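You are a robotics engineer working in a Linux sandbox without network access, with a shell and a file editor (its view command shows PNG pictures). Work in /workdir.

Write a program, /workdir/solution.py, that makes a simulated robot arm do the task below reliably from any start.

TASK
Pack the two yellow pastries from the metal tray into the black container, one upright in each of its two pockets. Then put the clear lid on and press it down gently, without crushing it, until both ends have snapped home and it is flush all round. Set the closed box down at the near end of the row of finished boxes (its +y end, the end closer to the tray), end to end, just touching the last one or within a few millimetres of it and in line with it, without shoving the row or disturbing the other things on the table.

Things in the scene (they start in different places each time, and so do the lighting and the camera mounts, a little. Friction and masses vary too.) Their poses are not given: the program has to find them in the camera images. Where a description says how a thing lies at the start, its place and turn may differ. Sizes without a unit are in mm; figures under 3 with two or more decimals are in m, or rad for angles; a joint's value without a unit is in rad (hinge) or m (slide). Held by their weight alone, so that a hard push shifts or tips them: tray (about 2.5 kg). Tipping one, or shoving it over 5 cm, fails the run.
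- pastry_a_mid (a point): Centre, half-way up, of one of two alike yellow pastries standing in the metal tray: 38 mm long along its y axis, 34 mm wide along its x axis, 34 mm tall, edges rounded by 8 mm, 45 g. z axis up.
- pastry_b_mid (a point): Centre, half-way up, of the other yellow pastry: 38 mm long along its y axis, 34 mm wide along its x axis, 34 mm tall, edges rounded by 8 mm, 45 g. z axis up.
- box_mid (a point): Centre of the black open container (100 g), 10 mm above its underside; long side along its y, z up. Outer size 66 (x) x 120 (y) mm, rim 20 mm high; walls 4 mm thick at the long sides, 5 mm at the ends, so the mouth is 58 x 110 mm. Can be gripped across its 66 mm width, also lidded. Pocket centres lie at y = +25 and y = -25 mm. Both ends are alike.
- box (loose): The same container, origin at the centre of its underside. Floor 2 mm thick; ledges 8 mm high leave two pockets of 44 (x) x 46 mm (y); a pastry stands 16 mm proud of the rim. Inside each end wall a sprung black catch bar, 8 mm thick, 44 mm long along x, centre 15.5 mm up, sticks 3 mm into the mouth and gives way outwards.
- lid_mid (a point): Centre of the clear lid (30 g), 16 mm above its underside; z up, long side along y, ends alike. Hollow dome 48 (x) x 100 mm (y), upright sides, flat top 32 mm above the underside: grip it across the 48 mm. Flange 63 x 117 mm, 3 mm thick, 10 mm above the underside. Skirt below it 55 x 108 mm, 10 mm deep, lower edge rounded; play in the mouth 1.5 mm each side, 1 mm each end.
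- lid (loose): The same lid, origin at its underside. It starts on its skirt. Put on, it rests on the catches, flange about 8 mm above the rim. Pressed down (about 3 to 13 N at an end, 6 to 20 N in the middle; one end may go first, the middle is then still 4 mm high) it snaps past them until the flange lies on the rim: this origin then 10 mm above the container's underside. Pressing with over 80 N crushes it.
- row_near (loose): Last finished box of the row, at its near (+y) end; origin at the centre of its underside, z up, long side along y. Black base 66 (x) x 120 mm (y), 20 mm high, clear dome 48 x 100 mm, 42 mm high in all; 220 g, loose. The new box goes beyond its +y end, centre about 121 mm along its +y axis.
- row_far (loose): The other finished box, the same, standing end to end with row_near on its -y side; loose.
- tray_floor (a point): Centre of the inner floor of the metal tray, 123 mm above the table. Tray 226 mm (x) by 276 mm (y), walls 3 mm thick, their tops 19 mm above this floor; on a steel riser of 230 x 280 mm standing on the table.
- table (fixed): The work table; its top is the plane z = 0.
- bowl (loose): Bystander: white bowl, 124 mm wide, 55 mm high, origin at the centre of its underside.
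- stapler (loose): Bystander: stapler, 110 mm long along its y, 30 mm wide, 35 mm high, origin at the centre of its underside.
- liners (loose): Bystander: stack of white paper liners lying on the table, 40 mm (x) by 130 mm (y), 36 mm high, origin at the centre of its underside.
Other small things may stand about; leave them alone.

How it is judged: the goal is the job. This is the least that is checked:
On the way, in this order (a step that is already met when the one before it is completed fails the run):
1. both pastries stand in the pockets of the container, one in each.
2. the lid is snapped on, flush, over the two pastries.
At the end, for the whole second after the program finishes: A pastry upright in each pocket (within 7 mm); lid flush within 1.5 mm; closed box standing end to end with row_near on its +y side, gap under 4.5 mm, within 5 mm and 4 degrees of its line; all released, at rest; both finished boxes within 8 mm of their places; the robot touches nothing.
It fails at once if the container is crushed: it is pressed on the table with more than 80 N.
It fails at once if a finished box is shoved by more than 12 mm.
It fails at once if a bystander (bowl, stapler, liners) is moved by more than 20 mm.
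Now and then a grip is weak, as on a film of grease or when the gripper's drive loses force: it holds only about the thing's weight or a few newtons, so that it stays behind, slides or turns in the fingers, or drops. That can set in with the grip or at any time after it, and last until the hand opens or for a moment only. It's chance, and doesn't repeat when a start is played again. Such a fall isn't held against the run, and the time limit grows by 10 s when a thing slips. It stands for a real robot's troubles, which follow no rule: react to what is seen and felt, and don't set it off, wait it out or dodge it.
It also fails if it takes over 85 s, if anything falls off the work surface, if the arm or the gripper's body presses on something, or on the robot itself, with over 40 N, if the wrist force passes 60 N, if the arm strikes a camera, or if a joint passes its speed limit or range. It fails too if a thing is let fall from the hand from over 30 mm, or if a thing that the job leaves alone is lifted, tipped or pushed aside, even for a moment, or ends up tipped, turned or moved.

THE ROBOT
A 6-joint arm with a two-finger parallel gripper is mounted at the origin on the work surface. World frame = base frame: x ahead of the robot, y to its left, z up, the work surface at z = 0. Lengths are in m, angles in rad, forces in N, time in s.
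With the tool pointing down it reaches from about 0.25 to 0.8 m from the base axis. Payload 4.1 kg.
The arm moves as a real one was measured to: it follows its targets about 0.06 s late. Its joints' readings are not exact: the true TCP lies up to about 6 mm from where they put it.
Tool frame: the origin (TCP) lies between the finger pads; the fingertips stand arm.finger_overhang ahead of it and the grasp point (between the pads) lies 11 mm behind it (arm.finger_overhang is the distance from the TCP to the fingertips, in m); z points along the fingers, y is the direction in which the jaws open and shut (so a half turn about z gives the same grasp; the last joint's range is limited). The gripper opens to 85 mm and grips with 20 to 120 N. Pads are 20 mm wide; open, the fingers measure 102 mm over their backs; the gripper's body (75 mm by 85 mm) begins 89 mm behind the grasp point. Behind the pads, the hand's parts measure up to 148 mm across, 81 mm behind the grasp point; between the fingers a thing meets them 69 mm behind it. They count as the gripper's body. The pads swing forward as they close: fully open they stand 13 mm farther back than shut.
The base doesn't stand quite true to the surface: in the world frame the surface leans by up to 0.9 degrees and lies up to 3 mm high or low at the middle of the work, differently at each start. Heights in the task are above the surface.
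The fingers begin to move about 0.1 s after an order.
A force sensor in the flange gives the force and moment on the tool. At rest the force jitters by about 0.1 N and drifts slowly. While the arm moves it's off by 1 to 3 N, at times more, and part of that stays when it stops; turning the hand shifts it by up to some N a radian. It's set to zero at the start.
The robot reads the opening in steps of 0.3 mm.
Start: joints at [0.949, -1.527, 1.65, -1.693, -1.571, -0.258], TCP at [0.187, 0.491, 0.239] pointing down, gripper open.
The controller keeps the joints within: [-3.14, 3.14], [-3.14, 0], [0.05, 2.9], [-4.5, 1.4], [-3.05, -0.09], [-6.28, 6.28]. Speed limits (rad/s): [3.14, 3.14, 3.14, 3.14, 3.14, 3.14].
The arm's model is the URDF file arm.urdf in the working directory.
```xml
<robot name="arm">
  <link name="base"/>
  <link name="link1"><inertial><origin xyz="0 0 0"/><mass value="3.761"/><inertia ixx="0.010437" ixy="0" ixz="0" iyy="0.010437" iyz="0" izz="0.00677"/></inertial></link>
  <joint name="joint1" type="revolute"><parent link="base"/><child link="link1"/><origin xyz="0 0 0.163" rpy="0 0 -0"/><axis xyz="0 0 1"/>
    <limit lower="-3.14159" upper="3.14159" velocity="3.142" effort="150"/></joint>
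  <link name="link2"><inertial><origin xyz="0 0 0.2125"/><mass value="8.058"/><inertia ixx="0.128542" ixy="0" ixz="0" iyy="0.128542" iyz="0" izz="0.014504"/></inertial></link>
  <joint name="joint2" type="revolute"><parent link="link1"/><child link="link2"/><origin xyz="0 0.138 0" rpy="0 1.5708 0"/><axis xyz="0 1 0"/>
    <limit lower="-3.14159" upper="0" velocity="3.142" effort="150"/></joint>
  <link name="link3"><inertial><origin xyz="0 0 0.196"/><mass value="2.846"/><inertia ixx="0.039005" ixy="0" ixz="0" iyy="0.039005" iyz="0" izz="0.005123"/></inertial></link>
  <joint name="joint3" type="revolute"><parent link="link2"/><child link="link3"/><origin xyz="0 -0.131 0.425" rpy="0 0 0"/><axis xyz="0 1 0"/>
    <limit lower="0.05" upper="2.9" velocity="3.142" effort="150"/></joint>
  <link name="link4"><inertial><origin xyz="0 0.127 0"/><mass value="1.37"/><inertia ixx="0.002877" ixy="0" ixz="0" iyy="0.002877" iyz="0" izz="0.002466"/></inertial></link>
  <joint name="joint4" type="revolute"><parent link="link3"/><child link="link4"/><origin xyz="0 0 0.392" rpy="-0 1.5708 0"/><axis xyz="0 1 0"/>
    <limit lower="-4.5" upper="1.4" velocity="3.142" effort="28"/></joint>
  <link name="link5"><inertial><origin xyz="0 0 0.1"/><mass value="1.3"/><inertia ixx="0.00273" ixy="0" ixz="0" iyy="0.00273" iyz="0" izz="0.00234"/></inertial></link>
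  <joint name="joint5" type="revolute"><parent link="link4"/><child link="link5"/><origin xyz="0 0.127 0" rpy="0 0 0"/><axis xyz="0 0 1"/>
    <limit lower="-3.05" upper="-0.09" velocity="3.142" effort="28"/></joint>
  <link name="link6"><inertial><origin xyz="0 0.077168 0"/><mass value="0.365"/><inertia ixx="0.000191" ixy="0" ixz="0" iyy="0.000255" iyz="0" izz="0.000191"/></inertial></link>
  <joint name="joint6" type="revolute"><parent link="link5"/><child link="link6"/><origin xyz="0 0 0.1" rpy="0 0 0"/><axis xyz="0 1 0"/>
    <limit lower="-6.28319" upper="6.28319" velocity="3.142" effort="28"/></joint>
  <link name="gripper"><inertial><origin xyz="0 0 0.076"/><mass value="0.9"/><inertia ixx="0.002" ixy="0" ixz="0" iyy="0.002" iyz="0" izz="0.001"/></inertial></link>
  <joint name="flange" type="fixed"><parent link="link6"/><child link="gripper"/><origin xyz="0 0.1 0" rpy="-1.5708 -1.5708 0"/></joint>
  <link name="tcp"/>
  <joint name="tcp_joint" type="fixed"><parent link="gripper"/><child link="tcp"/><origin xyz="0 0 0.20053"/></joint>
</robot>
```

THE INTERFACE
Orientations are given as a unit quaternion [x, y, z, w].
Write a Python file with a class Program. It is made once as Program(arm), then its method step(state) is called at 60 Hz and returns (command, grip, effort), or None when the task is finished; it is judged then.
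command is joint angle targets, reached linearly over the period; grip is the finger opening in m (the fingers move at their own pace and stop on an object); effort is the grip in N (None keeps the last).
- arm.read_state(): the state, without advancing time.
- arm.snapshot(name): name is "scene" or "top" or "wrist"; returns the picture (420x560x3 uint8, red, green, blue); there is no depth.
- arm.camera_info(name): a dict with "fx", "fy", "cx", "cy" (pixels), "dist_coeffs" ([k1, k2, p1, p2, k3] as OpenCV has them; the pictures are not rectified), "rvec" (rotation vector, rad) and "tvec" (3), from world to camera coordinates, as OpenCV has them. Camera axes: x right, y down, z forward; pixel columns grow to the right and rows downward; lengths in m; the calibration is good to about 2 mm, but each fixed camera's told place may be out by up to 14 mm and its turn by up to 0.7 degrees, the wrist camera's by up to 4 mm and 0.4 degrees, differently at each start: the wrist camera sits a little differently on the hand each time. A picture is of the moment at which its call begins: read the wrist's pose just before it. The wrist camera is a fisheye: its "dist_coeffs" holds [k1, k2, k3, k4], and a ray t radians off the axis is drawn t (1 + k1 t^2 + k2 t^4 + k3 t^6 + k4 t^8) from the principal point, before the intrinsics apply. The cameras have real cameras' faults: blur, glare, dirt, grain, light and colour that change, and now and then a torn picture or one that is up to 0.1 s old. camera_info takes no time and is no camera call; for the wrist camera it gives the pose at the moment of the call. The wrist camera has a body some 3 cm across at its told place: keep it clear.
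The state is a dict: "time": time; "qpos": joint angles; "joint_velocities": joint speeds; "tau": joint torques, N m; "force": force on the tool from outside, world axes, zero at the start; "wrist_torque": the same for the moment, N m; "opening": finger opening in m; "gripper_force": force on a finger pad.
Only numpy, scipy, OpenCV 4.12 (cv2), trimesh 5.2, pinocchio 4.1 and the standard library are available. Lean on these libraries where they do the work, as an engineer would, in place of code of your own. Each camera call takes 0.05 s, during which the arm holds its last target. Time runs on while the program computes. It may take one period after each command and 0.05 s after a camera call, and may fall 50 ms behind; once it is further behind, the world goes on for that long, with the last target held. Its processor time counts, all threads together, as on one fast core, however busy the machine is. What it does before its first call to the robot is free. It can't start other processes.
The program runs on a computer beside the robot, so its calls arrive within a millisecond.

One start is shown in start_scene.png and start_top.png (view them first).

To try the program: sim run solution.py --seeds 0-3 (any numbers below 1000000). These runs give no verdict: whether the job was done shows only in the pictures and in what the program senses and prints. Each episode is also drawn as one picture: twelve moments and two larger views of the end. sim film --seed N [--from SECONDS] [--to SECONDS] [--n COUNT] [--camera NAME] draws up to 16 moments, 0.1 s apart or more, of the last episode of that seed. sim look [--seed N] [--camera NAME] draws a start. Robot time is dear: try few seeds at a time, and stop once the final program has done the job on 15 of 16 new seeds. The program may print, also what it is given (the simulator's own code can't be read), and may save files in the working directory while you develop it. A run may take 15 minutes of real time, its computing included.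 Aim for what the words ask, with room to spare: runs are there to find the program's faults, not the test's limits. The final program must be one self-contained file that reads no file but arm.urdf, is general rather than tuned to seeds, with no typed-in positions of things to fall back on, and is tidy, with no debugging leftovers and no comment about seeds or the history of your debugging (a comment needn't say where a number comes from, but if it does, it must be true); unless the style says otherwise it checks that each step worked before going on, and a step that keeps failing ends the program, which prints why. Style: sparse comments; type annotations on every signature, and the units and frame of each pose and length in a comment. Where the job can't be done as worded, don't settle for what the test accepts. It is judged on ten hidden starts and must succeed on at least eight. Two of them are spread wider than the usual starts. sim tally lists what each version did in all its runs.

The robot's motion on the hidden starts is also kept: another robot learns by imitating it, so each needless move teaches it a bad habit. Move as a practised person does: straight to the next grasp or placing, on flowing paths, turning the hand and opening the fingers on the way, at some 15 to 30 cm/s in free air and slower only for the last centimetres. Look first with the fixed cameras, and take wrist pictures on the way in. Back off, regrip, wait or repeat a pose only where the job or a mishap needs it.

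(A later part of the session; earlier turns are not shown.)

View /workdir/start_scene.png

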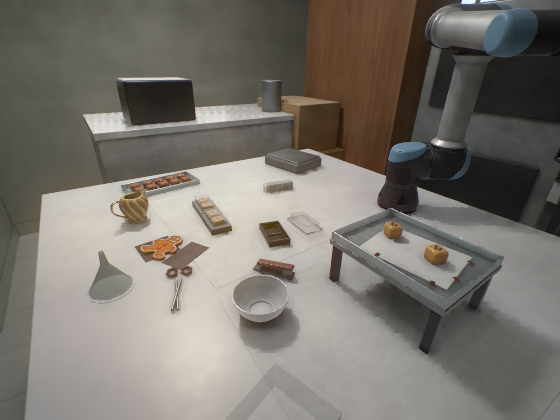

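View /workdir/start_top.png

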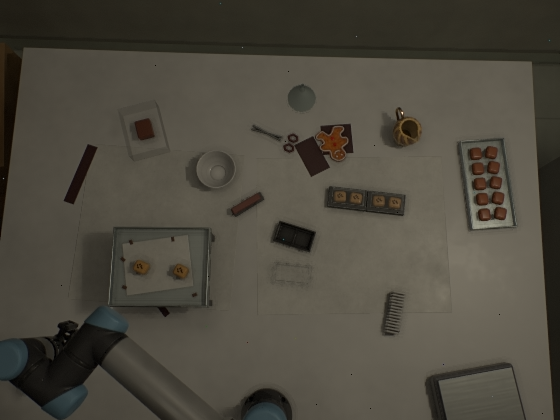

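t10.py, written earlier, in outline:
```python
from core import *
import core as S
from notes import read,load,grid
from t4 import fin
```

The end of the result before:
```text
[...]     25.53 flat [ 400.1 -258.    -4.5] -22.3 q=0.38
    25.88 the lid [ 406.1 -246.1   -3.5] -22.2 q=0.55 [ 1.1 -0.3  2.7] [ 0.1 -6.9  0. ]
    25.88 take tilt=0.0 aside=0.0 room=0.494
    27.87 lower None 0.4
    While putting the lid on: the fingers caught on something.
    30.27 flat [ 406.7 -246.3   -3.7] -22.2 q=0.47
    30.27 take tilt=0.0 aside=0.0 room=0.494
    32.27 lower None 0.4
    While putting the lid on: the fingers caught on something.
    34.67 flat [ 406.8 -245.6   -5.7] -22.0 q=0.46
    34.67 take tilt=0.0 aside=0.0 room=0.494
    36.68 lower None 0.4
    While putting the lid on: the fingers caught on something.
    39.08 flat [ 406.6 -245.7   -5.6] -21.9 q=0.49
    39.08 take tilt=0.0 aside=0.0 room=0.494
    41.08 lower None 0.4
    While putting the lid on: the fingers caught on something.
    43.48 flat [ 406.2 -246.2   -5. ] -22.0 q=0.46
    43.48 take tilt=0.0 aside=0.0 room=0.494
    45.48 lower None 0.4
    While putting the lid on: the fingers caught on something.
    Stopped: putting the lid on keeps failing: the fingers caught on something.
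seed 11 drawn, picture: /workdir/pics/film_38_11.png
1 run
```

```bash
cd /workdir && cat lg.py; python3 lg.py x_11 22.9 24.0 2; python3 lg.py d_4 14 14.1 1
```

View /workdir/pics/film_38_11.png

```text
import sys,numpy as np,core as S
from notes import read
K=S.Kinematics();np.set_printoptions(precision=1,suppress=True,linewidth=200,floatmode='fixed')
L=read(sys.argv[1],'log');n=int(sys.argv[4]) if len(sys.argv)>4 else 3
for st,p,g,c in [l for l in L if float(sys.argv[2])<=l[0]['time']<=float(sys.argv[3])][::n]:
    print(f"{st['time']:.2f}",K.forward(st['qpos'])[:3,3]*1e3,f'{p[2]*1e3:.1f}',st['force'],st['wrist_torque']*10,f"g={g*1e3:.0f} o={st['opening']*1e3:.1f} gf={st['gripper_force']:.1f} cpu={c*1e3:.0f}")
22.90 [ 405.1 -246.6   50.4] 42.8 [1.1 3.2 0.3] [-0.1 -0.0  0.1] g=66 o=65.9 gf=0.0 cpu=0
22.93 [ 404.9 -246.9   46.8] 39.5 [0.8 4.1 1.1] [-0.2 -0.1  0.0] g=66 o=65.9 gf=0.0 cpu=0
22.97 [ 404.7 -247.3   43.2] 36.4 [1.2 4.8 0.8] [-0.2  0.0  0.1] g=66 o=65.9 gf=0.0 cpu=0
23.00 [ 404.6 -247.5   39.9] 33.5 [-0.0  4.5  1.1] [-0.3 -0.1 -0.0] g=66 o=65.9 gf=0.0 cpu=0
23.03 [ 404.5 -247.6   36.7] 30.7 [0.2 4.2 0.6] [-0.2  0.1 -0.0] g=66 o=65.9 gf=0.0 cpu=1
23.07 [ 404.4 -247.7   33.8] 28.0 [0.3 4.0 0.4] [-0.2  0.0  0.0] g=66 o=65.9 gf=0.0 cpu=0
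23.10 [ 404.4 -247.8   31.0] 25.5 [1.3 4.0 0.1] [-0.2  0.0  0.2] g=66 o=65.9 gf=0.0 cpu=1
23.13 [ 404.4 -247.8   28.3] 23.3 [ 1.3  4.5 -0.1] [-0.1 -0.1  0.1] g=66 o=65.9 gf=0.0 cpu=0
23.17 [ 404.4 -247.8   25.8] 21.6 [0.3 4.3 0.6] [-0.0 -0.1  0.1] g=0 o=65.9 gf=0.0 cpu=0
23.20 [ 404.4 -247.7   23.6] 20.4 [0.3 3.8 0.2] [-0.0 -0.1 -0.0] g=0 o=65.9 gf=0.0 cpu=0
23.23 [ 404.3 -247.7   21.8] 19.6 [ 0.6  4.5 -0.2] [-0.1 -0.0  0.0] g=0 o=65.9 gf=0.0 cpu=0
23.27 [ 404.4 -247.7   20.5] 19.3 [ 0.9  3.7 -0.3] [-0.0 -0.1  0.1] g=0 o=65.9 gf=0.0 cpu=0
23.30 [ 404.3 -247.7   19.7] 19.2 [ 0.7  4.3 -0.5] [-0.0 -0.1  0.0] g=0 o=62.4 gf=0.0 cpu=0
23.33 [ 404.3 -247.7   19.2] 19.1 [0.4 4.7 0.0] [-0.0 -0.1  0.0] g=0 o=57.6 gf=0.0 cpu=0
23.37 [ 404.3 -247.7   19.1] 19.1 [0.6 4.7 0.1] [-0.0 -0.1 -0.0] g=0 o=52.7 gf=0.0 cpu=0
23.40 [ 404.4 -247.7   19.0] 19.1 [1.3 5.9 6.6] [ 1.7 -1.2  0.0] g=0 o=47.6 gf=4.0 cpu=0
23.43 [ 404.7 -248.0   19.5] 19.2 [ 0.6  5.6 10.0] [4.5 3.0 0.2] g=66 o=45.5 gf=39.8 cpu=0
23.47 [ 404.7 -248.0   19.6] 19.3 [0.4 5.3 8.3] [3.5 3.5 0.3] g=66 o=45.5 gf=39.9 cpu=0
23.50 [ 404.7 -248.0   19.6] 19.9 [0.7 4.8 5.8] [1.4 1.5 0.3] g=66 o=45.5 gf=40.0 cpu=0
23.53 [ 404.6 -247.9   19.7] 21.0 [ 0.6  4.7 -0.4] [ 0.1  0.1 -0.0] g=66 o=46.8 gf=20.1 cpu=0
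23.57 [ 404.4 -247.8   20.0] 22.8 [ 1.1  4.5 -0.2] [0.1 0.1 0.1] g=66 o=51.4 gf=0.0 cpu=0
23.60 [ 404.3 -247.7   20.9] 25.3 [ 0.8  4.4 -0.4] [0.1 0.0 0.1] g=66 o=56.2 gf=0.0 cpu=0
23.63 [ 404.3 -247.6   22.6] 28.5 [ 0.6  5.2 -0.9] [0.0 0.0 0.1] g=66 o=61.3 gf=0.0 cpu=1
23.67 [ 404.2 -247.6   25.0] 32.2 [ 0.6  4.6 -0.5] [-0.0 -0.0  0.0] g=85 o=65.4 gf=0.0 cpu=0
23.70 [ 404.3 -247.6   28.1] 36.3 [ 0.6  4.8 -1.0] [ 0.1 -0.1  0.0] g=85 o=65.9 gf=0.0 cpu=0
23.73 [ 404.3 -247.6   31.7] 40.7 [ 0.4  5.0 -1.7] [ 0.1 -0.1  0.0] g=85 o=65.9 gf=0.0 cpu=0
23.77 [ 404.3 -247.7   35.7] 45.7 [-0.2  4.6 -0.4] [ 0.0 -0.1 -0.0] g=85 o=65.9 gf=0.0 cpu=0
23.80 [ 404.3 -247.7   40.1] 51.7 [ 0.2  4.7 -0.4] [-0.0  0.1  0.0] g=85 o=69.7 gf=0.0 cpu=0
23.83 [ 404.3 -247.6   45.2] 58.6 [ 0.2  4.7 -1.4] [ 0.2 -0.0  0.0] g=85 o=74.5 gf=0.0 cpu=0
23.87 [ 404.3 -247.6   51.0] 66.4 [ 0.5  4.8 -0.3] [0.1 0.0 0.0] g=85 o=79.4 gf=0.0 cpu=0
23.90 [ 404.2 -247.6   57.7] 74.8 [ 0.8  4.4 -0.7] [ 0.1  0.0 -0.0] g=85 o=83.9 gf=0.0 cpu=0
23.93 [ 404.2 -247.6   65.4] 83.0 [ 0.6  4.8 -0.9] [ 0.1 -0.0  0.0] g=85 o=85.0 gf=0.0 cpu=0
23.97 [ 404.3 -247.7   73.6] 90.3 [ 1.4  3.8 -0.1] [0.0 0.1 0.0] g=85 o=85.0 gf=0.0 cpu=0
24.00 [ 404.4 -247.8   81.8] 96.0 [0.2 4.8 0.3] [-0.0 -0.1 -0.0] g=85 o=85.0 gf=0.0 cpu=0
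14.00 [518.3  22.7  28.0] 35.2 [ 7.1  5.7 -0.4] [ 1.8 -2.2 -1.0] g=41 o=40.6 gf=0.0 cpu=0
14.02 [518.3  22.7  29.4] 37.2 [6.4 5.1 0.3] [ 1.6 -2.1 -1.0] g=41 o=40.6 gf=0.0 cpu=0
14.03 [518.3  22.7  31.0] 39.1 [ 6.5  5.1 -0.5] [ 1.6 -2.1 -0.8] g=41 o=40.6 gf=0.0 cpu=0
14.05 [518.3  22.7  32.8] 41.1 [ 6.6  5.5 -0.8] [ 1.6 -2.0 -0.9] g=41 o=40.6 gf=0.0 cpu=0
14.07 [518.4  22.7  34.6] 43.1 [ 7.6  5.6 -1.1] [ 1.7 -2.1 -0.9] g=66 o=40.6 gf=0.0 cpu=0
14.08 [518.4  22.7  36.6] 45.1 [ 7.5  5.9 -0.7] [ 1.6 -2.1 -0.9] g=66 o=40.6 gf=0.0 cpu=0
14.10 [518.4  22.7  38.5] 47.1 [ 7.1  5.8 -0.9] [ 1.8 -2.1 -1.0] g=66 o=40.6 gf=0.0 cpu=0
```

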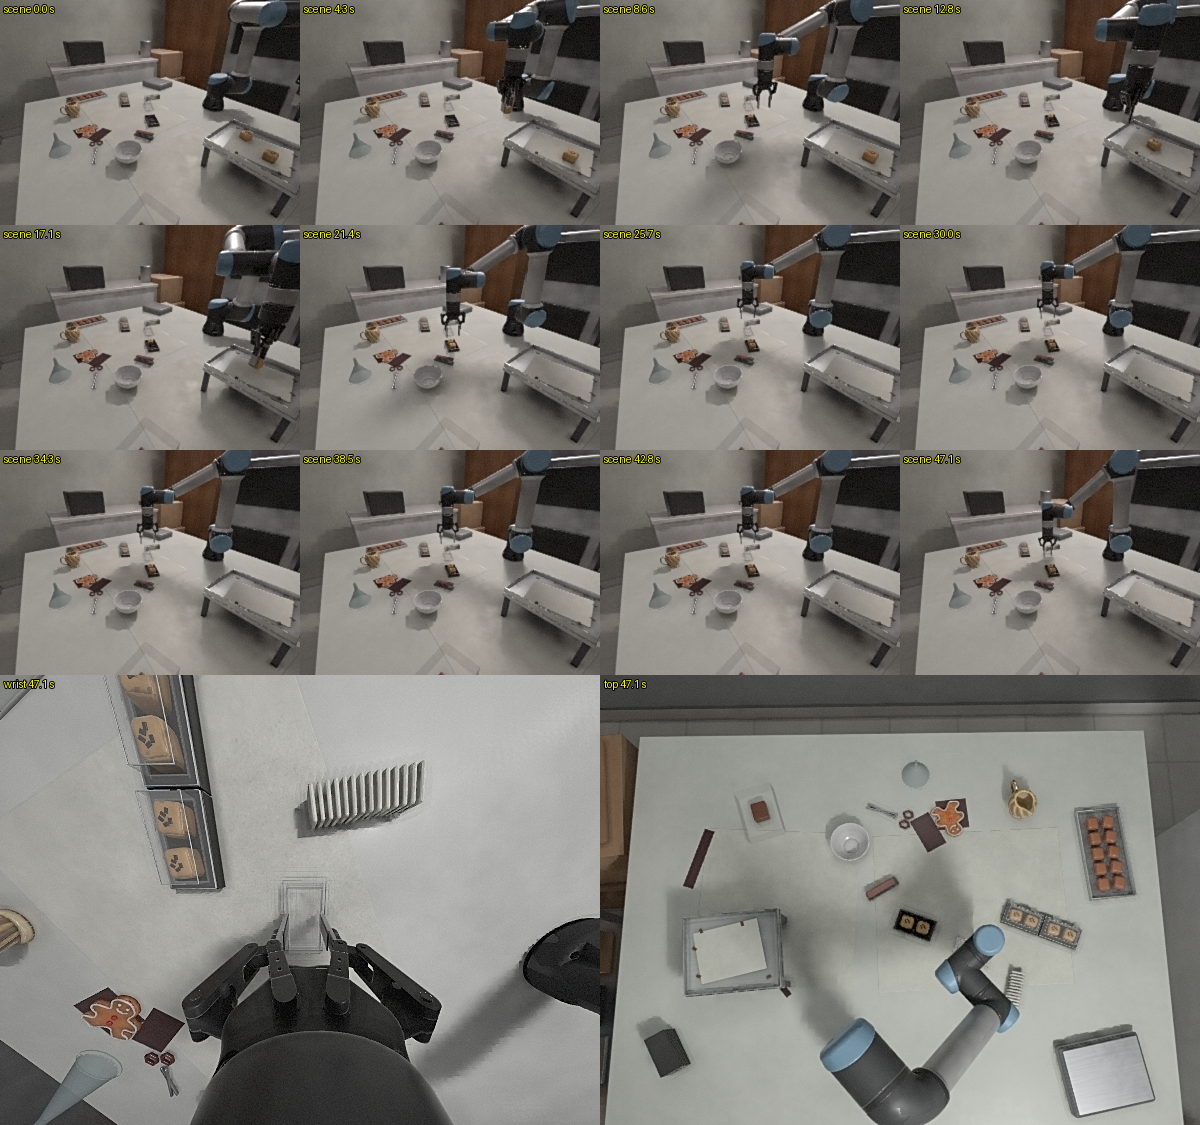

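```bash
cd /workdir && cat notes.py; python3 lg.py x_11 23.38 23.46 1; python3 notes.py x_11 "the lid,flat"
```

View /workdir/m.png

```text
import sys,pickle,numpy as np,cv2
import core as S
from vis import grid
def read(f,kind):
    out=[]
    with open(f'data/{f}.pkl','rb') as h:
        try:
            while 1:
                k,v=pickle.load(h)
                if k==kind: out.append(v)
        except (EOFError,pickle.UnpicklingError): return out
def load(n):
    v=S.View(n[1],n[2]);v.pose=n[3];v.tool=n[4];v.clear=n[5].copy();v.rgb=n[2];return v
def draw(v,model,T,label='',half=78,z=3):
    uv=v.project(S.apply(T,model(v,T).pieces));c=np.round(uv.reshape(-1,2).mean(0))
    im=cv2.getRectSubPix(v.rgb[...,::-1].copy(),(2*half+1,2*half+1),tuple(map(float,c))).astype(np.float32)
    im=im/np.percentile(im,99)*240
    im=cv2.resize(np.clip(im,0,255).astype(np.uint8),None,fx=z,fy=z,interpolation=cv2.INTER_CUBIC)
    for p in uv.mean(1):
        ok=0<=p[1]<419 and 0<=p[0]<559 and v.clear[int(p[1]),int(p[0])]
        cv2.circle(im,tuple(np.round(((p-c+half+.5)*z-.5)*16).astype(int)),20,(0,0,255) if ok else (255,128,0),-1,cv2.LINE_AA,4)
    cv2.putText(im,label,(4,18),0,.6,(0,160,0),2);return im
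if __name__=='__main__':
    ims=[]
    for f in sys.argv[1].split(','):
        for n in read(f,'note'):
            if len(sys.argv)<3 or n[0] in sys.argv[2].split(','): ims.append(draw(load(n),getattr(S,n[6]),n[7],f'{f} {n[0]} {n[8]:.2f}'))
    grid(ims[:24],4,'m.png')
23.38 [ 404.4 -247.7   19.0] 19.1 [ 0.9  4.6 -0.1] [-0.1 -0.1  0.1] g=0 o=50.0 gf=0.0 cpu=0
23.40 [ 404.4 -247.7   19.0] 19.1 [1.3 5.9 6.6] [ 1.7 -1.2  0.0] g=0 o=47.6 gf=4.0 cpu=0
23.42 [ 404.5 -247.8   19.2] 19.1 [-5.9 12.4 31.3] [22.5 22.5 -0.1] g=66 o=45.7 gf=37.1 cpu=0
23.43 [ 404.7 -248.0   19.5] 19.2 [ 0.6  5.6 10.0] [4.5 3.0 0.2] g=66 o=45.5 gf=39.8 cpu=0
23.45 [ 404.7 -248.0   19.6] 19.2 [-0.0  5.7  7.7] [4.0 4.6 0.1] g=66 o=45.5 gf=39.8 cpu=0
```

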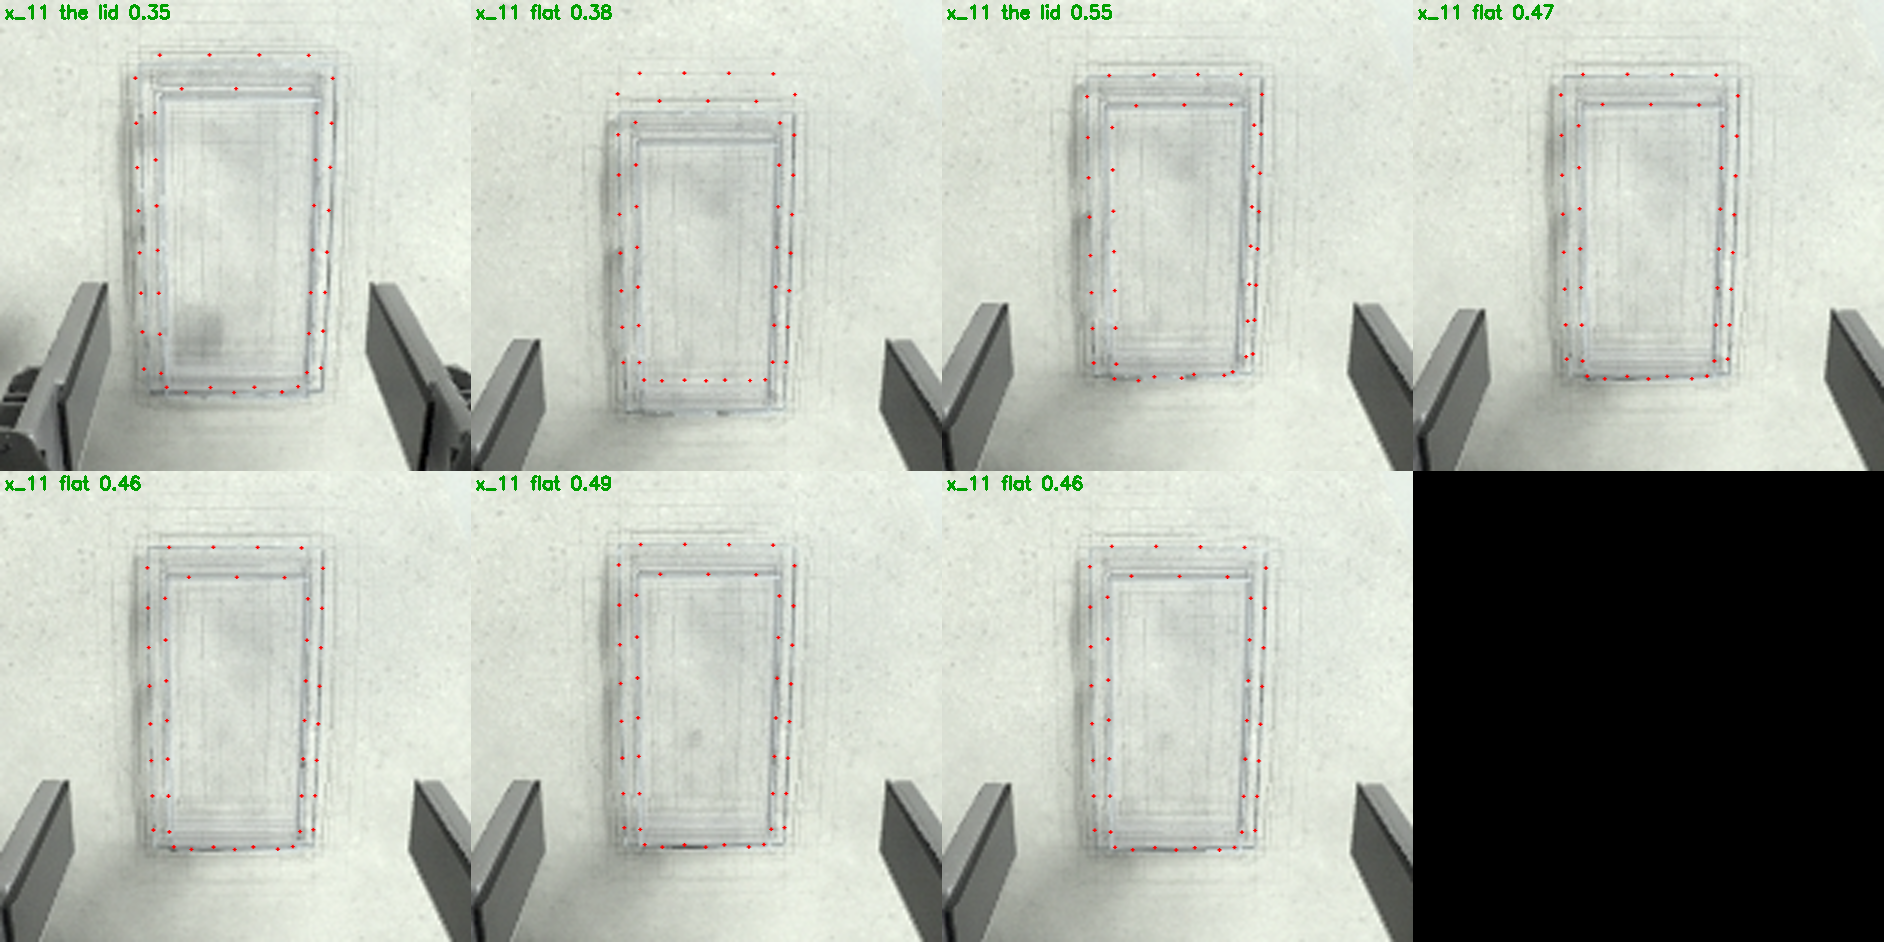

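```bash
cd /workdir && cat > t18.py <<'EOF'
from t10 import *
ims=[]
for f in [f'd_{i}' for i in range(8)]+['x_8','x_11']:
    N=[n for n in read(f,'note') if n[0] in('the lid','flat') and n[6]=='lid_model']
    for n in N[:1]+(N[-1:] if f=='x_11' else []):
        v=load(n);c=np.round(v.project(apply(n[7],np.array([[0,0,.02]])))[0])
        im=cv2.getRectSubPix(v.grey,(91,141),tuple(map(float,c)));m=np.median(im)
        im=np.clip(128+(im/m-1)*500,0,255).astype(np.uint8);im=cv2.resize(im,None,fx=3.4,fy=3.4,interpolation=cv2.INTER_CUBIC)
        cv2.putText(im,f'{f} {n[8]:.2f}',(4,18),0,.6,0,2);ims.append(cv2.cvtColor(im,8))
grid(ims,6,'m.png')
EOF
python3 t18.py
```

View /workdir/m.png

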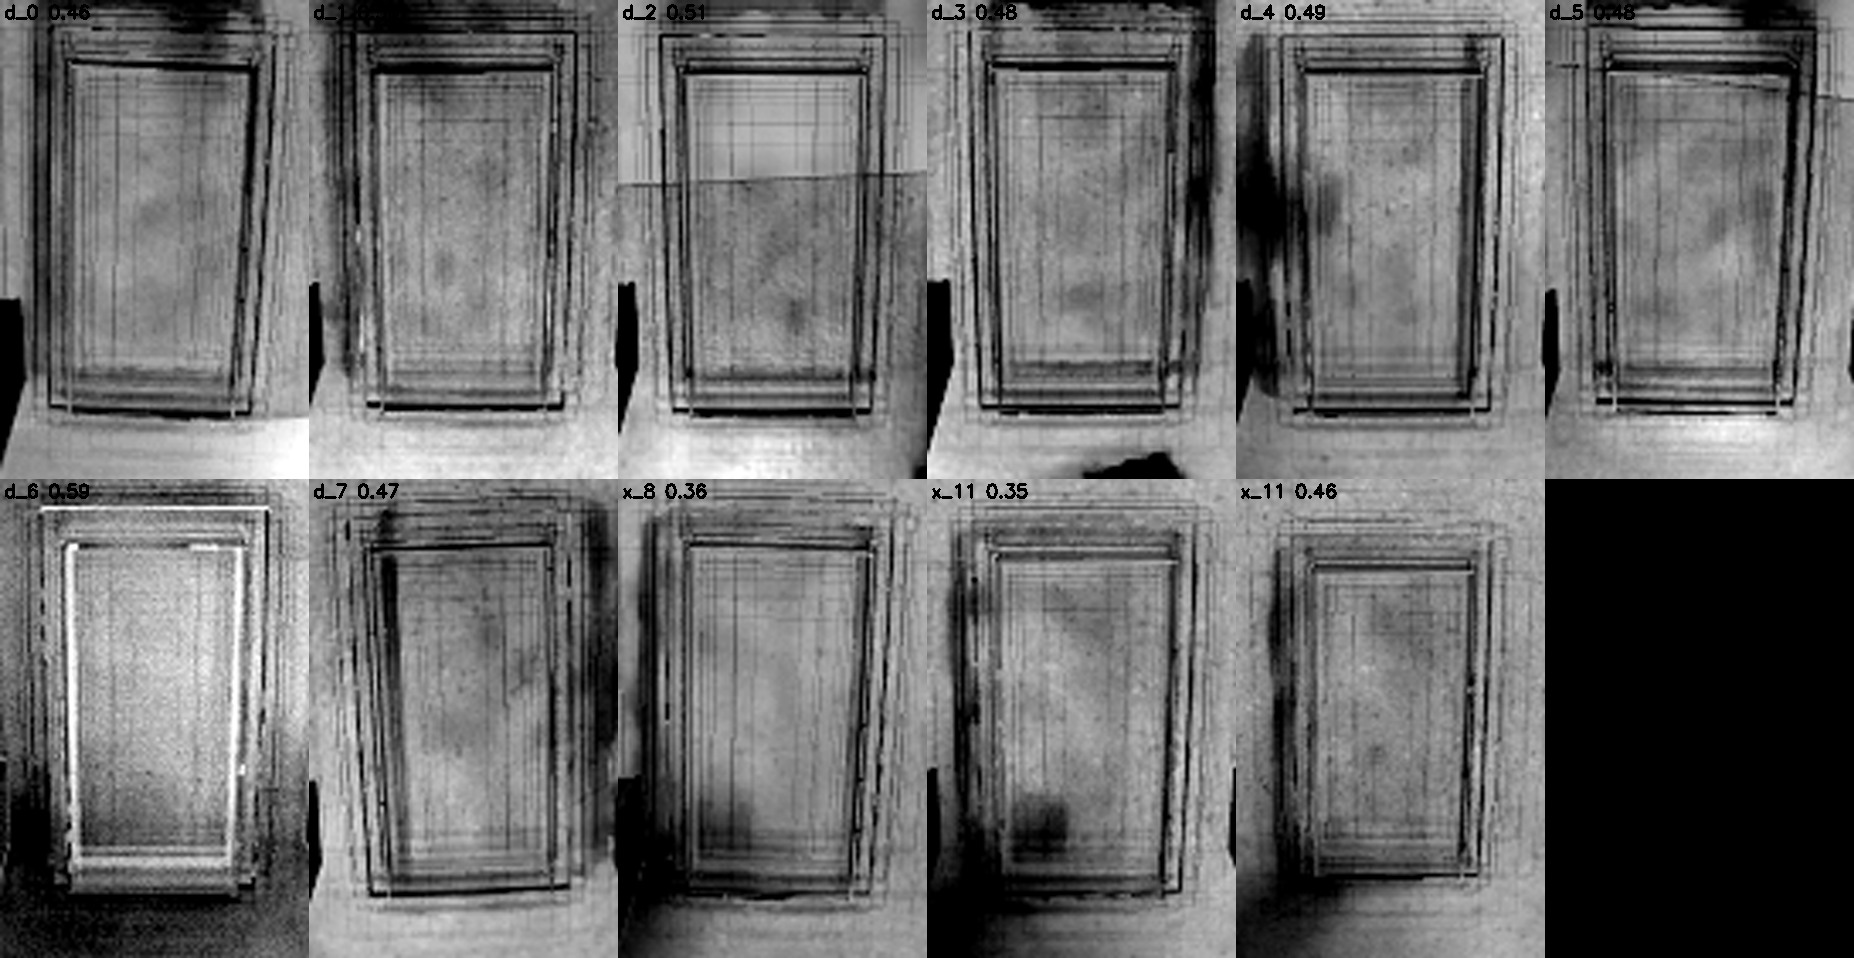

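```bash
cd /workdir && cat > t19.py <<'EOF'
from t10 import *
V=[]
for f in [f'd_{i}' for i in range(8)]+['x_8','x_11']:
    N=[n for n in read(f,'note') if n[0] in('the lid','flat') and n[6]=='lid_model']
    for k,n in enumerate(N):
        T=n[7]
        if f=='x_11':
            if k==2: continue
            if k<2: T=frame([.4064,-.2462,-.0045],np.radians(-22.2))
        V.append((f,load(n),T))
if __name__=='__main__':
  S.SAMPLE=.5
  for name,hx,hy,z in (('flange',.0315,.0585,.013),('dome',.024,.05,.032)):
    R=ring(hx,hy,z)
    for k in range(4):
        P=[]
        for f,v,T in V:
            if f=='d_6': continue
            r,_,m=edge_responses(v,T,Edges(pieces(R[k:k+2],.015),v.grey,bend),5);P.append(r.mean(0))
        P=np.array(P)*100;print(name,['+x','-y','-x','+y'][k],P.mean(0).round().astype(int),'centre',P[:,9:12].max(1).round().astype(int))
  def sg(s,c):
    def f(p):
        x=np.maximum(s*bend(p),0);return x/(x+c)
    return f
  L30=np.vstack([pieces(ring(0.0315, 0.0585, 0.013), 0.025), pieces(ring(0.024, 0.050, 0.032), 0.025)])
  def w(lines):
    d=np.abs(lines[:,0]-lines[:,1]);return np.vstack([lines,lines[d[:,0]>d[:,1]]])
  M={'abs':[lid_model]}
  for c in (.06,.03):
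    for nm,l in (('15',LID_LINES),('25',L30),('25w',w(L30)),('15w',w(LID_LINES))):
      M[f'signed {c} {nm}']=[(lambda v,T,s=s,c=c,l=l:Edges(l,v.grey,sg(s,c))) for s in (1,-1)]
  rng=np.random.default_rng(0);G=[[frame([*(rng.uniform(-1,1,3)*[.01,.01,.004])],rng.uniform(-.07,.07)) for _ in range(5)] for _ in V]
  for k,ms in M.items():
    E=[];Q=[];sp=[]
    for (f,v,T),g in zip(V,G):
        r=[max((fin(best_fit(v,m,[T@d],[.014,.014,0,0,0,.1],[.003,.003,.007,0,0,.03])) for m in ms),key=lambda a:a[1]) for d in g]
        e=np.array([between(T,p)[:3,3]*1e3 for p,_ in r]);E.append(e);Q+=[q for _,q in r]
    E=np.array(E);print(f'{k:18s} bad y>1.2:',(np.abs(E[...,1])>1.2).sum(),'x>1.2:',(np.abs(E[...,0])>1.2).sum(),'of',E.size//3,'q',np.percentile(Q,[0,50])*100,'med y',np.median(E[...,1],1),'sd',E.std(1).mean(0))
EOF
python3 t19.py
```

```text
flange +x [ 2  3  1 -2 -4 -3 -3 -3 -1  5  8  4 -2 -4 -3 -2  1  4  5  0 -4] centre [15  6 18 22 13 10 16  3  2 -1  4  7  7  8]
flange -y [ 0  2  2  0 -2 -2 -4 -4  0  6  7  1 -3 -4 -3 -2  2  5  3 -1 -4] centre [ 8 20 13  8 12 22  5  1  2  7  9 10  6  5]
flange -x [ 3  5  4  1 -3 -5 -6 -7 -4  6 12  8 -1 -5 -5 -4 -2  1  4  2 -2] centre [18 17 13 10 19 21  8 16 -6  6 18 18 19 18]
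flange +y [-3 -1  2  4  3 -1 -5 -9 -7  1 11 13  8  2 -3 -4 -3 -2 -2 -1 -1] centre [10 29 14 22 21 26 11  7 11  6 10 11 16 13]
dome +x [ 0  2  1 -2 -4 -4 -2  2  4  2  0  1  4  3 -1 -4 -3 -2 -2  1  5] centre [ 1  9  9  2  5 -1  4 11  0  4  5  3  2  2]
dome -y [ 1  1  0  0 -1 -3 -6 -7 -3  6 12 11  4 -3 -6 -5 -1  3  2 -1 -3] centre [17 16 20 17 16  8 21 16  7  9  9 10 12 12]
dome -x [-1  1  1 -2 -5 -6 -1  5  6  3  2  5  6  1 -4 -7 -7 -6 -2  4  8] centre [ 7  4  8  6  4  5  7  1  7  9 11  7  6  5]
dome +y [ 0  0  0 -2 -4 -3 -1  3  6  8  9  4 -5 -7 -4 -1  1  1  1 -1 -3] centre [14  0 17 15  7 19 19  8 -1  6 12 12 18 13]
abs                bad y>1.2: 12 x>1.2: 10 of 80 q [32.2 46.4] med y [-0.  -0.   0.1 -0.  -2.  -0.4 -0.   0.1  0.6 -0.  -2.4  0.2  0.1 -0.5 -0.   0. ] sd [0.2 0.4 0.8]
signed 0.06 15     bad y>1.2: 23 x>1.2: 31 of 80 q [38.4 48.9] med y [ 0.  -0.   0.1 -1.6  0.2 -0.2 -1.1  2.4 -1.1 -0.8 -3.  -2.   0.8 -0.1 -0.1  0.1] sd [1.2 0.5 0.7]
signed 0.06 25     bad y>1.2: 26 x>1.2: 28 of 80 q [38.7 49.6] med y [ 0.1 -0.1  0.3 -1.3  0.2 -0.3 -1.4  3.  -1.2 -0.9 -2.9 -2.   0.8 -0.  -0.1  0.5] sd [0.8 0.7 0.7]
signed 0.06 25w    bad y>1.2: 20 x>1.2: 27 of 80 q [40.5 52. ] med y [ 0.  -0.1  0.2 -0.4  0.2 -0.5 -1.5  0.6  0.2 -0.9 -2.7 -2.   0.8 -0.  -0.1  0.4] sd [0.9 0.4 0.6]
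signed 0.06 15w    bad y>1.2: 24 x>1.2: 31 of 80 q [42.  49.9] med y [-0.  -0.   0.1 -0.2  0.1 -0.4 -1.4  1.2 -0.2 -0.8 -2.7 -2.   0.8 -0.1 -0.2  0.1] sd [1.3 0.8 1. ]
signed 0.03 15     bad y>1.2: 30 x>1.2: 52 of 80 q [54.2 61.5] med y [ 0.  -0.   0.1 -1.4  0.2 -0.2 -1.1  3.  -1.1 -0.8 -3.  -2.   0.5 -0.4 -0.5 -1.4] sd [1.3 1.  0.8]
signed 0.03 25     bad y>1.2: 38 x>1.2: 44 of 80 q [50.3 60.9] med y [ 0.1 -0.1  0.3 -1.3  0.2 -0.4 -1.4  0.6 -1.2 -0.9 -2.8 -2.   2.3 -0.  -0.1  0.5] sd [1.1 1.  0.8]
signed 0.03 25w    bad y>1.2: 22 x>1.2: 40 of 80 q [50.6 62.1] med y [ 0.1 -0.1  0.2 -0.4  0.2 -0.5 -1.5 -4.4 -1.2 -0.9 -2.7 -2.   0.8 -0.1 -0.1  0.5] sd [1.3 0.9 0.8]
signed 0.03 15w    bad y>1.2: 26 x>1.2: 43 of 80 q [48.4 61.1] med y [-0.  -0.1  0.1 -0.3  0.1 -0.3 -1.4  1.   0.2 -0.9 -2.8 -2.   0.7 -0.1 -0.1 -1.5] sd [1.6 0.9 1. ]
```

```bash
cd /workdir && cat > t20.py <<'EOF'
from t19 import *
def bend2(p,s): return gaussian_filter1d(p,s/SAMPLE,order=2)/SAMPLE**2/(gaussian_filter1d(p,1.5/SAMPLE)+.15)
def mk(sign,wide,gain,c,L=.02,rep=2,skirt=False):
    lines=np.vstack([pieces(ring(.0315,.0585,.013),L),pieces(ring(.024,.05,.032),L)]+[pieces(ring(.027,.0535,.002),L)]*skirt)
    d=np.abs(lines[:,0]-lines[:,1]);end=d[:,0]>d[:,1]
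    lines=np.vstack([lines]+[lines[end]]*(rep-1));d=np.abs(lines[:,0]-lines[:,1])
    ds=(d[:,1]>d[:,0])&(lines[:,0,2]>.02)
    def f(p):
        x=np.maximum(sign*np.where(ds[:,None],gain*bend2(p,wide),bend(p)),0);return x/(x+c)
    return lambda v,T:Edges(lines,v.grey,f)
if __name__=='__main__':
  M={'abs':[lid_model]}
  for wide,gain in((1.2,2.5),(1.6,4),(.6,0)):
    for c in(.06,.15):
      for rep in(1,2): M[f'{wide} {c} {rep}']=[mk(s,wide,gain,c,rep=rep) for s in(1,-1)]
  rng=np.random.default_rng(0);G=[[frame([*(rng.uniform(-1,1,3)*[.01,.01,.004])],rng.uniform(-.07,.07)) for _ in range(5)] for _ in V]
  print([f for f,_,_ in V])
  for k,ms in M.items():
    E=[];Q=[]
    for (f,v,T),g in zip(V,G):
        r=[max((fin(best_fit(v,m,[T@d],[.014,.014,0,0,0,.1],[.003,.003,.007,0,0,.03])) for m in ms),key=lambda a:a[1]) for d in g]
        e=np.array([between(T,p)[:3,3]*1e3 for p,_ in r]);E.append(e);Q+=[q for _,q in r]
    E=np.array(E);print(f'{k:12s} bad y',(np.abs(E[...,1])>1.2).sum(),'x',(np.abs(E[...,0])>1.2).sum(),'q',np.percentile(Q,[0,50])*100,'y',np.median(E[...,1],1),'sd',E.std(1).mean(0));print(' '*40,'x',np.median(E[...,0],1))
  for f in [f'd_{i}' for i in range(8)]+['x_8']:
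    for n in read(f,'note'):
        if n[0]=='hold' and n[6]=='lid_model': print(f,between(n[9],n[7])[:3,3]*1e3,f'{n[8]:.2f}')
EOF
python3 t20.py
```

```text
['d_0', 'd_1', 'd_2', 'd_3', 'd_4', 'd_5', 'd_6', 'd_6', 'd_7', 'x_8', 'x_11', 'x_11', 'x_11', 'x_11', 'x_11', 'x_11']
abs          bad y 12 x 10 q [32.2 46.4] y [-0.  -0.   0.1 -0.  -2.  -0.4 -0.   0.1  0.6 -0.  -2.4  0.2  0.1 -0.5 -0.   0. ] sd [0.2 0.4 0.8]
                                         x [-0.   0.  -0.1  0.   0.1  0.2 -0.   0.   0.   0.  -1.2 -1.5 -0.4  0.4  0.  -0. ]
1.2 0.06 1   bad y 12 x 16 q [39.8 55.7] y [ 0.  -0.   0.3 -0.1  0.2 -0.4 -1.4 -0.6  0.6 -0.9 -2.9  0.7  0.8  0.  -0.1  0.5] sd [0.3 0.6 0.4]
                                         x [ 0.  -0.1  0.1  0.1  0.1  0.2  0.1  0.1  0.1 -3.1 -2.4 -1.4 -0.8  0.1  0.1  0. ]
1.2 0.06 2   bad y 11 x 20 q [39.6 55.5] y [ 0.  -0.   0.3 -0.1  0.2 -0.4 -0.2 -0.7  0.4 -0.9 -2.8  0.7  0.8  0.  -0.1  0.4] sd [0.3 0.4 0.4]
                                         x [ 0.  -0.1  0.1  0.1  0.1  0.3  0.1  0.2  0.1 -3.1 -2.2 -1.4 -0.8  0.1  0.1  0. ]
1.2 0.15 1   bad y 14 x 13 q [23.5 37.2] y [ 0.  -0.   0.3 -0.   0.2 -0.4 -1.4  1.5  0.1  0.2 -2.9  0.7  0.7 -0.  -0.1  0.4] sd [0.3 0.7 0.5]
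                                         x [ 0.  -0.1  0.1  0.1  0.1  0.2  0.1  0.1  0.1 -0.3 -2.5 -1.4 -0.7  0.1  0.1  0. ]
1.2 0.15 2   bad y 14 x 13 q [24.4 37.7] y [ 0.  -0.   0.3 -0.1  0.1 -0.4 -1.5  1.7  0.   0.2 -2.8  0.6  0.8 -0.  -0.2  0.3] sd [0.3 0.4 0.5]
                                         x [ 0.  -0.1  0.1  0.1  0.1  0.2  0.1  0.1  0.1 -0.3 -2.4 -1.4 -0.7  0.1  0.2  0. ]
1.6 0.06 1   bad y 13 x 16 q [39.2 57.4] y [ 0.  -0.   0.3 -0.   0.2 -0.3 -1.5 -0.6  0.6 -0.7 -2.9  0.7  0.8 -0.  -0.1  0.5] sd [0.3 0.8 0.5]
                                         x [ 0.  -0.   0.2  0.1  0.1  0.2  0.2  0.1  0.2 -3.  -2.4 -1.4 -0.7  0.1  0.2  0. ]
1.6 0.06 2   bad y 9 x 19 q [39.5 56.5] y [ 0.1 -0.   0.3 -0.1  0.2 -0.4 -0.2 -0.7  0.6 -0.8 -2.7  0.7  0.8 -0.  -0.1  0.5] sd [0.3 0.6 0.5]
                                         x [ 0.  -0.   0.2  0.1  0.1  0.2  0.2  0.2  0.2 -3.1 -2.2 -1.3 -0.7  0.1  0.2  0. ]
1.6 0.15 1   bad y 15 x 12 q [24.7 37.9] y [ 0.  -0.   0.3  0.   0.1 -0.3 -1.5  1.6  0.2  0.4 -2.9  0.7  0.7 -0.  -0.1  0.4] sd [0.2 0.7 0.5]
                                         x [ 0.  -0.   0.2  0.1  0.1  0.2  0.2  0.   0.2 -0.4 -2.5 -1.4 -0.7  0.1  0.2  0. ]
1.6 0.15 2   bad y 10 x 17 q [22.8 38.6] y [ 0.  -0.   0.3 -0.1  0.1 -0.4 -0.2  0.3  0.1  0.3 -2.8  0.6  0.8 -0.  -0.2  0.3] sd [0.3 0.7 0.5]
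                                         x [ 0.  -0.   0.1  0.1  0.1  0.2  0.2 -1.9  0.2 -0.4 -2.4 -1.4 -0.7  0.1  0.2  0. ]
0.6 0.06 1   bad y 17 x 13 q [28.9 42.1] y [ 0.   0.   0.3 -0.1  0.2 -0.2 -1.4  2.   0.3  0.7 -3.   0.7  0.8 -0.  -0.1  0.4] sd [0.5 0.8 1.1]
                                         x [-0.  -0.1  0.1  0.1 -0.  -0.   0.   0.   0.1 -0.5 -0.8 -1.5 -0.8 -0.   0.  -0.1]
0.6 0.06 2   bad y 14 x 15 q [29.2 46.6] y [ 0.  -0.   0.3 -0.2  0.1 -0.4 -1.5 -0.7  0.3  0.4 -2.8  0.7  0.8 -0.  -0.1  0.4] sd [0.6 0.5 0.8]
                                         x [-0.  -0.1  0.1  0.  -0.   0.1  0.1  0.1  0.1 -0.5 -2.7 -1.5 -0.8 -0.   0.  -0.1]
0.6 0.15 1   bad y 16 x 15 q [17.5 29.1] y [ 0.   0.   0.3 -0.1  0.1 -0.3 -1.5  1.9  0.   0.4 -3.   0.7  0.7 -0.  -0.1  0.4] sd [0.4 0.8 1. ]
                                         x [-0.  -0.1  0.1  0.1 -0.   0.1  0.1  0.   0.1 -0.5 -2.5 -1.5 -0.8 -0.   0.  -0.1]
0.6 0.15 2   bad y 14 x 16 q [18.2 32.1] y [ 0.  -0.   0.3 -0.2  0.1 -0.4 -1.5  0.6 -0.   0.3 -2.9  0.7  0.8 -0.  -0.2  0.3] sd [0.6 0.5 0.9]
                                         x [-0.  -0.1  0.1  0.  -0.   0.1  0.1 -5.5  0.1 -0.4 -2.7 -1.5 -0.8 -0.   0.1 -0.1]
d_0 [ 1.3 -0.4 -0.4] 0.46
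d_1 [-0.   0.  -1.5] 0.58
d_2 [ 0.4  0.1 -1. ] 0.52
d_3 [-0.3 -0.2 -0.4] 0.62
d_4 [ 0.1  0.3 -0.8] 0.75
d_5 [-0.2  0.1 -0.2] 0.69
d_6 [-0.1 -0.8 -1.2] 0.66
d_7 [-0.3  0.4 -0.2] 0.65
x_8 [-0.2  1.1 -3.9] 0.72
```

```bash
cd /workdir && cat > t21.py <<'EOF'
from t20 import *
def mk2(rep,wide,L=.015):
    lines=np.vstack([pieces(ring(.0315,.0585,.013),L),pieces(ring(.024,.05,.032),L)])
    d=np.abs(lines[:,0]-lines[:,1]);lines=np.vstack([lines]+[lines[d[:,0]>d[:,1]]]*(rep-1))
    return lambda v,T:Edges(lines,v.grey,thin_line)
M={'abs':[lid_model],'abs2':[mk2(2,0)],'abs2 20':[mk2(2,0,.02)],'sg':[mk(s,1.2,2.5,.06) for s in(1,-1)],'sg.1':[mk(s,1.2,2.5,.1) for s in(1,-1)]}
rng=np.random.default_rng(1);G=[[frame([*(rng.uniform(-1,1,3)*[.014,.014,.004])],rng.uniform(-.12,.12)) for _ in range(12)] for _ in V]
for k,ms in M.items():
    E=[];Q=[];F=[]
    for (f,v,T),g in zip(V,G):
        if f=='x_11': T=T@frame([-.001,-.001,0])
        r=[max((fin(best_fit(v,m,[T@d],[.016,.016,0,0,0,.17],[.003,.003,.007,0,0,.03])) for m in ms),key=lambda a:a[1]) for d in g]
        E.append([between(T,p)[:3,3]*1e3 for p,_ in r]);Q+=[q for _,q in r]
        F+=[max(fin(best_fit(v,m,[T@frame([x,y,0])],[.014,.014,0,0,0,.1],[.003,.003,.007,0,0,.03]))[1] for m in ms) for x,y in((.085,0),(-.085,0),(0,-.14))]
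    E=np.array(E);print(f'{k:10s} y>3:',(np.abs(E[...,1])>3).sum(),'y>1.5',(np.abs(E[...,1])>1.5).sum(),'x>4',(np.abs(E[...,0])>4).sum(),'of',len(Q),'q',np.percentile(Q,[0,5,50])*100,'false q',np.percentile(F,[50,90,100])*100)
EOF
python3 t21.py
```

```text
abs        y>3: 6 y>1.5 23 x>4 0 of 192 q [27.7 35.4 46.7] false q [11.  16.9 43.2]
abs2       y>3: 9 y>1.5 28 x>4 0 of 192 q [27.7 35.5 47.4] false q [10.7 16.  36.8]
abs2 20    y>3: 4 y>1.5 17 x>4 0 of 192 q [23.6 32.9 48.2] false q [10.8 14.8 35.9]
sg         y>3: 11 y>1.5 44 x>4 1 of 192 q [40.2 40.9 55.6] false q [10.6 15.  36.7]
sg.1       y>3: 12 y>1.5 47 x>4 1 of 192 q [31.  31.3 45.4] false q [ 6.7  9.9 33.4]
```

```bash
cd /workdir && cat > t22.py <<'EOF'
from t20 import *
rng=np.random.default_rng(1);G=[[frame([*(rng.uniform(-1,1,3)*[.012,.012,.004])],rng.uniform(-.08,.08)) for _ in range(12)] for _ in V]
def A(v,T): return fin(best_fit(v,lid_model,[T],[.014,.014,0,0,0,.1],[.003,.003,.007,0,0,.03]))
def B(v,T):
    p,_=fit(v,lid_model,T,[.014,.014,0,0,0,.1]);return fin(best_fit(v,lid_model,[p@frame([0,y,0]) for y in(0,-.008,.008)],[.003,.005,.007,0,0,.03]))
def C(v,T):
    p,_=fit(v,lid_model,T,[.014,.014,0,0,0,.1]);return fin(best_fit(v,lid_model,[p@frame([0,y,0]) for y in(0,-.005,.005,-.01,.01)],[.003,.003,.007,0,0,.03]))
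for F in(A,B,C):
    E=[];Q=[]
    for (f,v,T),g in zip(V,G):
        if f=='x_11': T=T@frame([-.001,-.001,0])
        r=[F(v,T@d) for d in g];E.append([between(T,p)[:3,3]*1e3 for p,_ in r]);Q+=[q for _,q in r]
    E=np.array(E);print(F.__name__,'y>3:',(np.abs(E[...,1])>3).sum(),'y>1.5',(np.abs(E[...,1])>1.5).sum(1),'z>4',(np.abs(E[...,2])>4).sum(),'q',np.percentile(Q,[0,5,50])*100)
EOF
python3 t22.py
```

```text
A y>3: 2 y>1.5 [ 0  1  2  0  0  0  0  0  0  0  0 11  4  0  0  0] z>4 1 q [22.8 35.4 46.9]
B y>3: 15 y>1.5 [0 0 0 2 0 1 0 2 0 5 2 8 4 3 0 3] z>4 4 q [34.2 37.  47.4]
C y>3: 19 y>1.5 [ 0  0  0  0  0  3  0  5  1  6  3 12  5  2  0  5] z>4 6 q [34.2 39.3 48.2]
```

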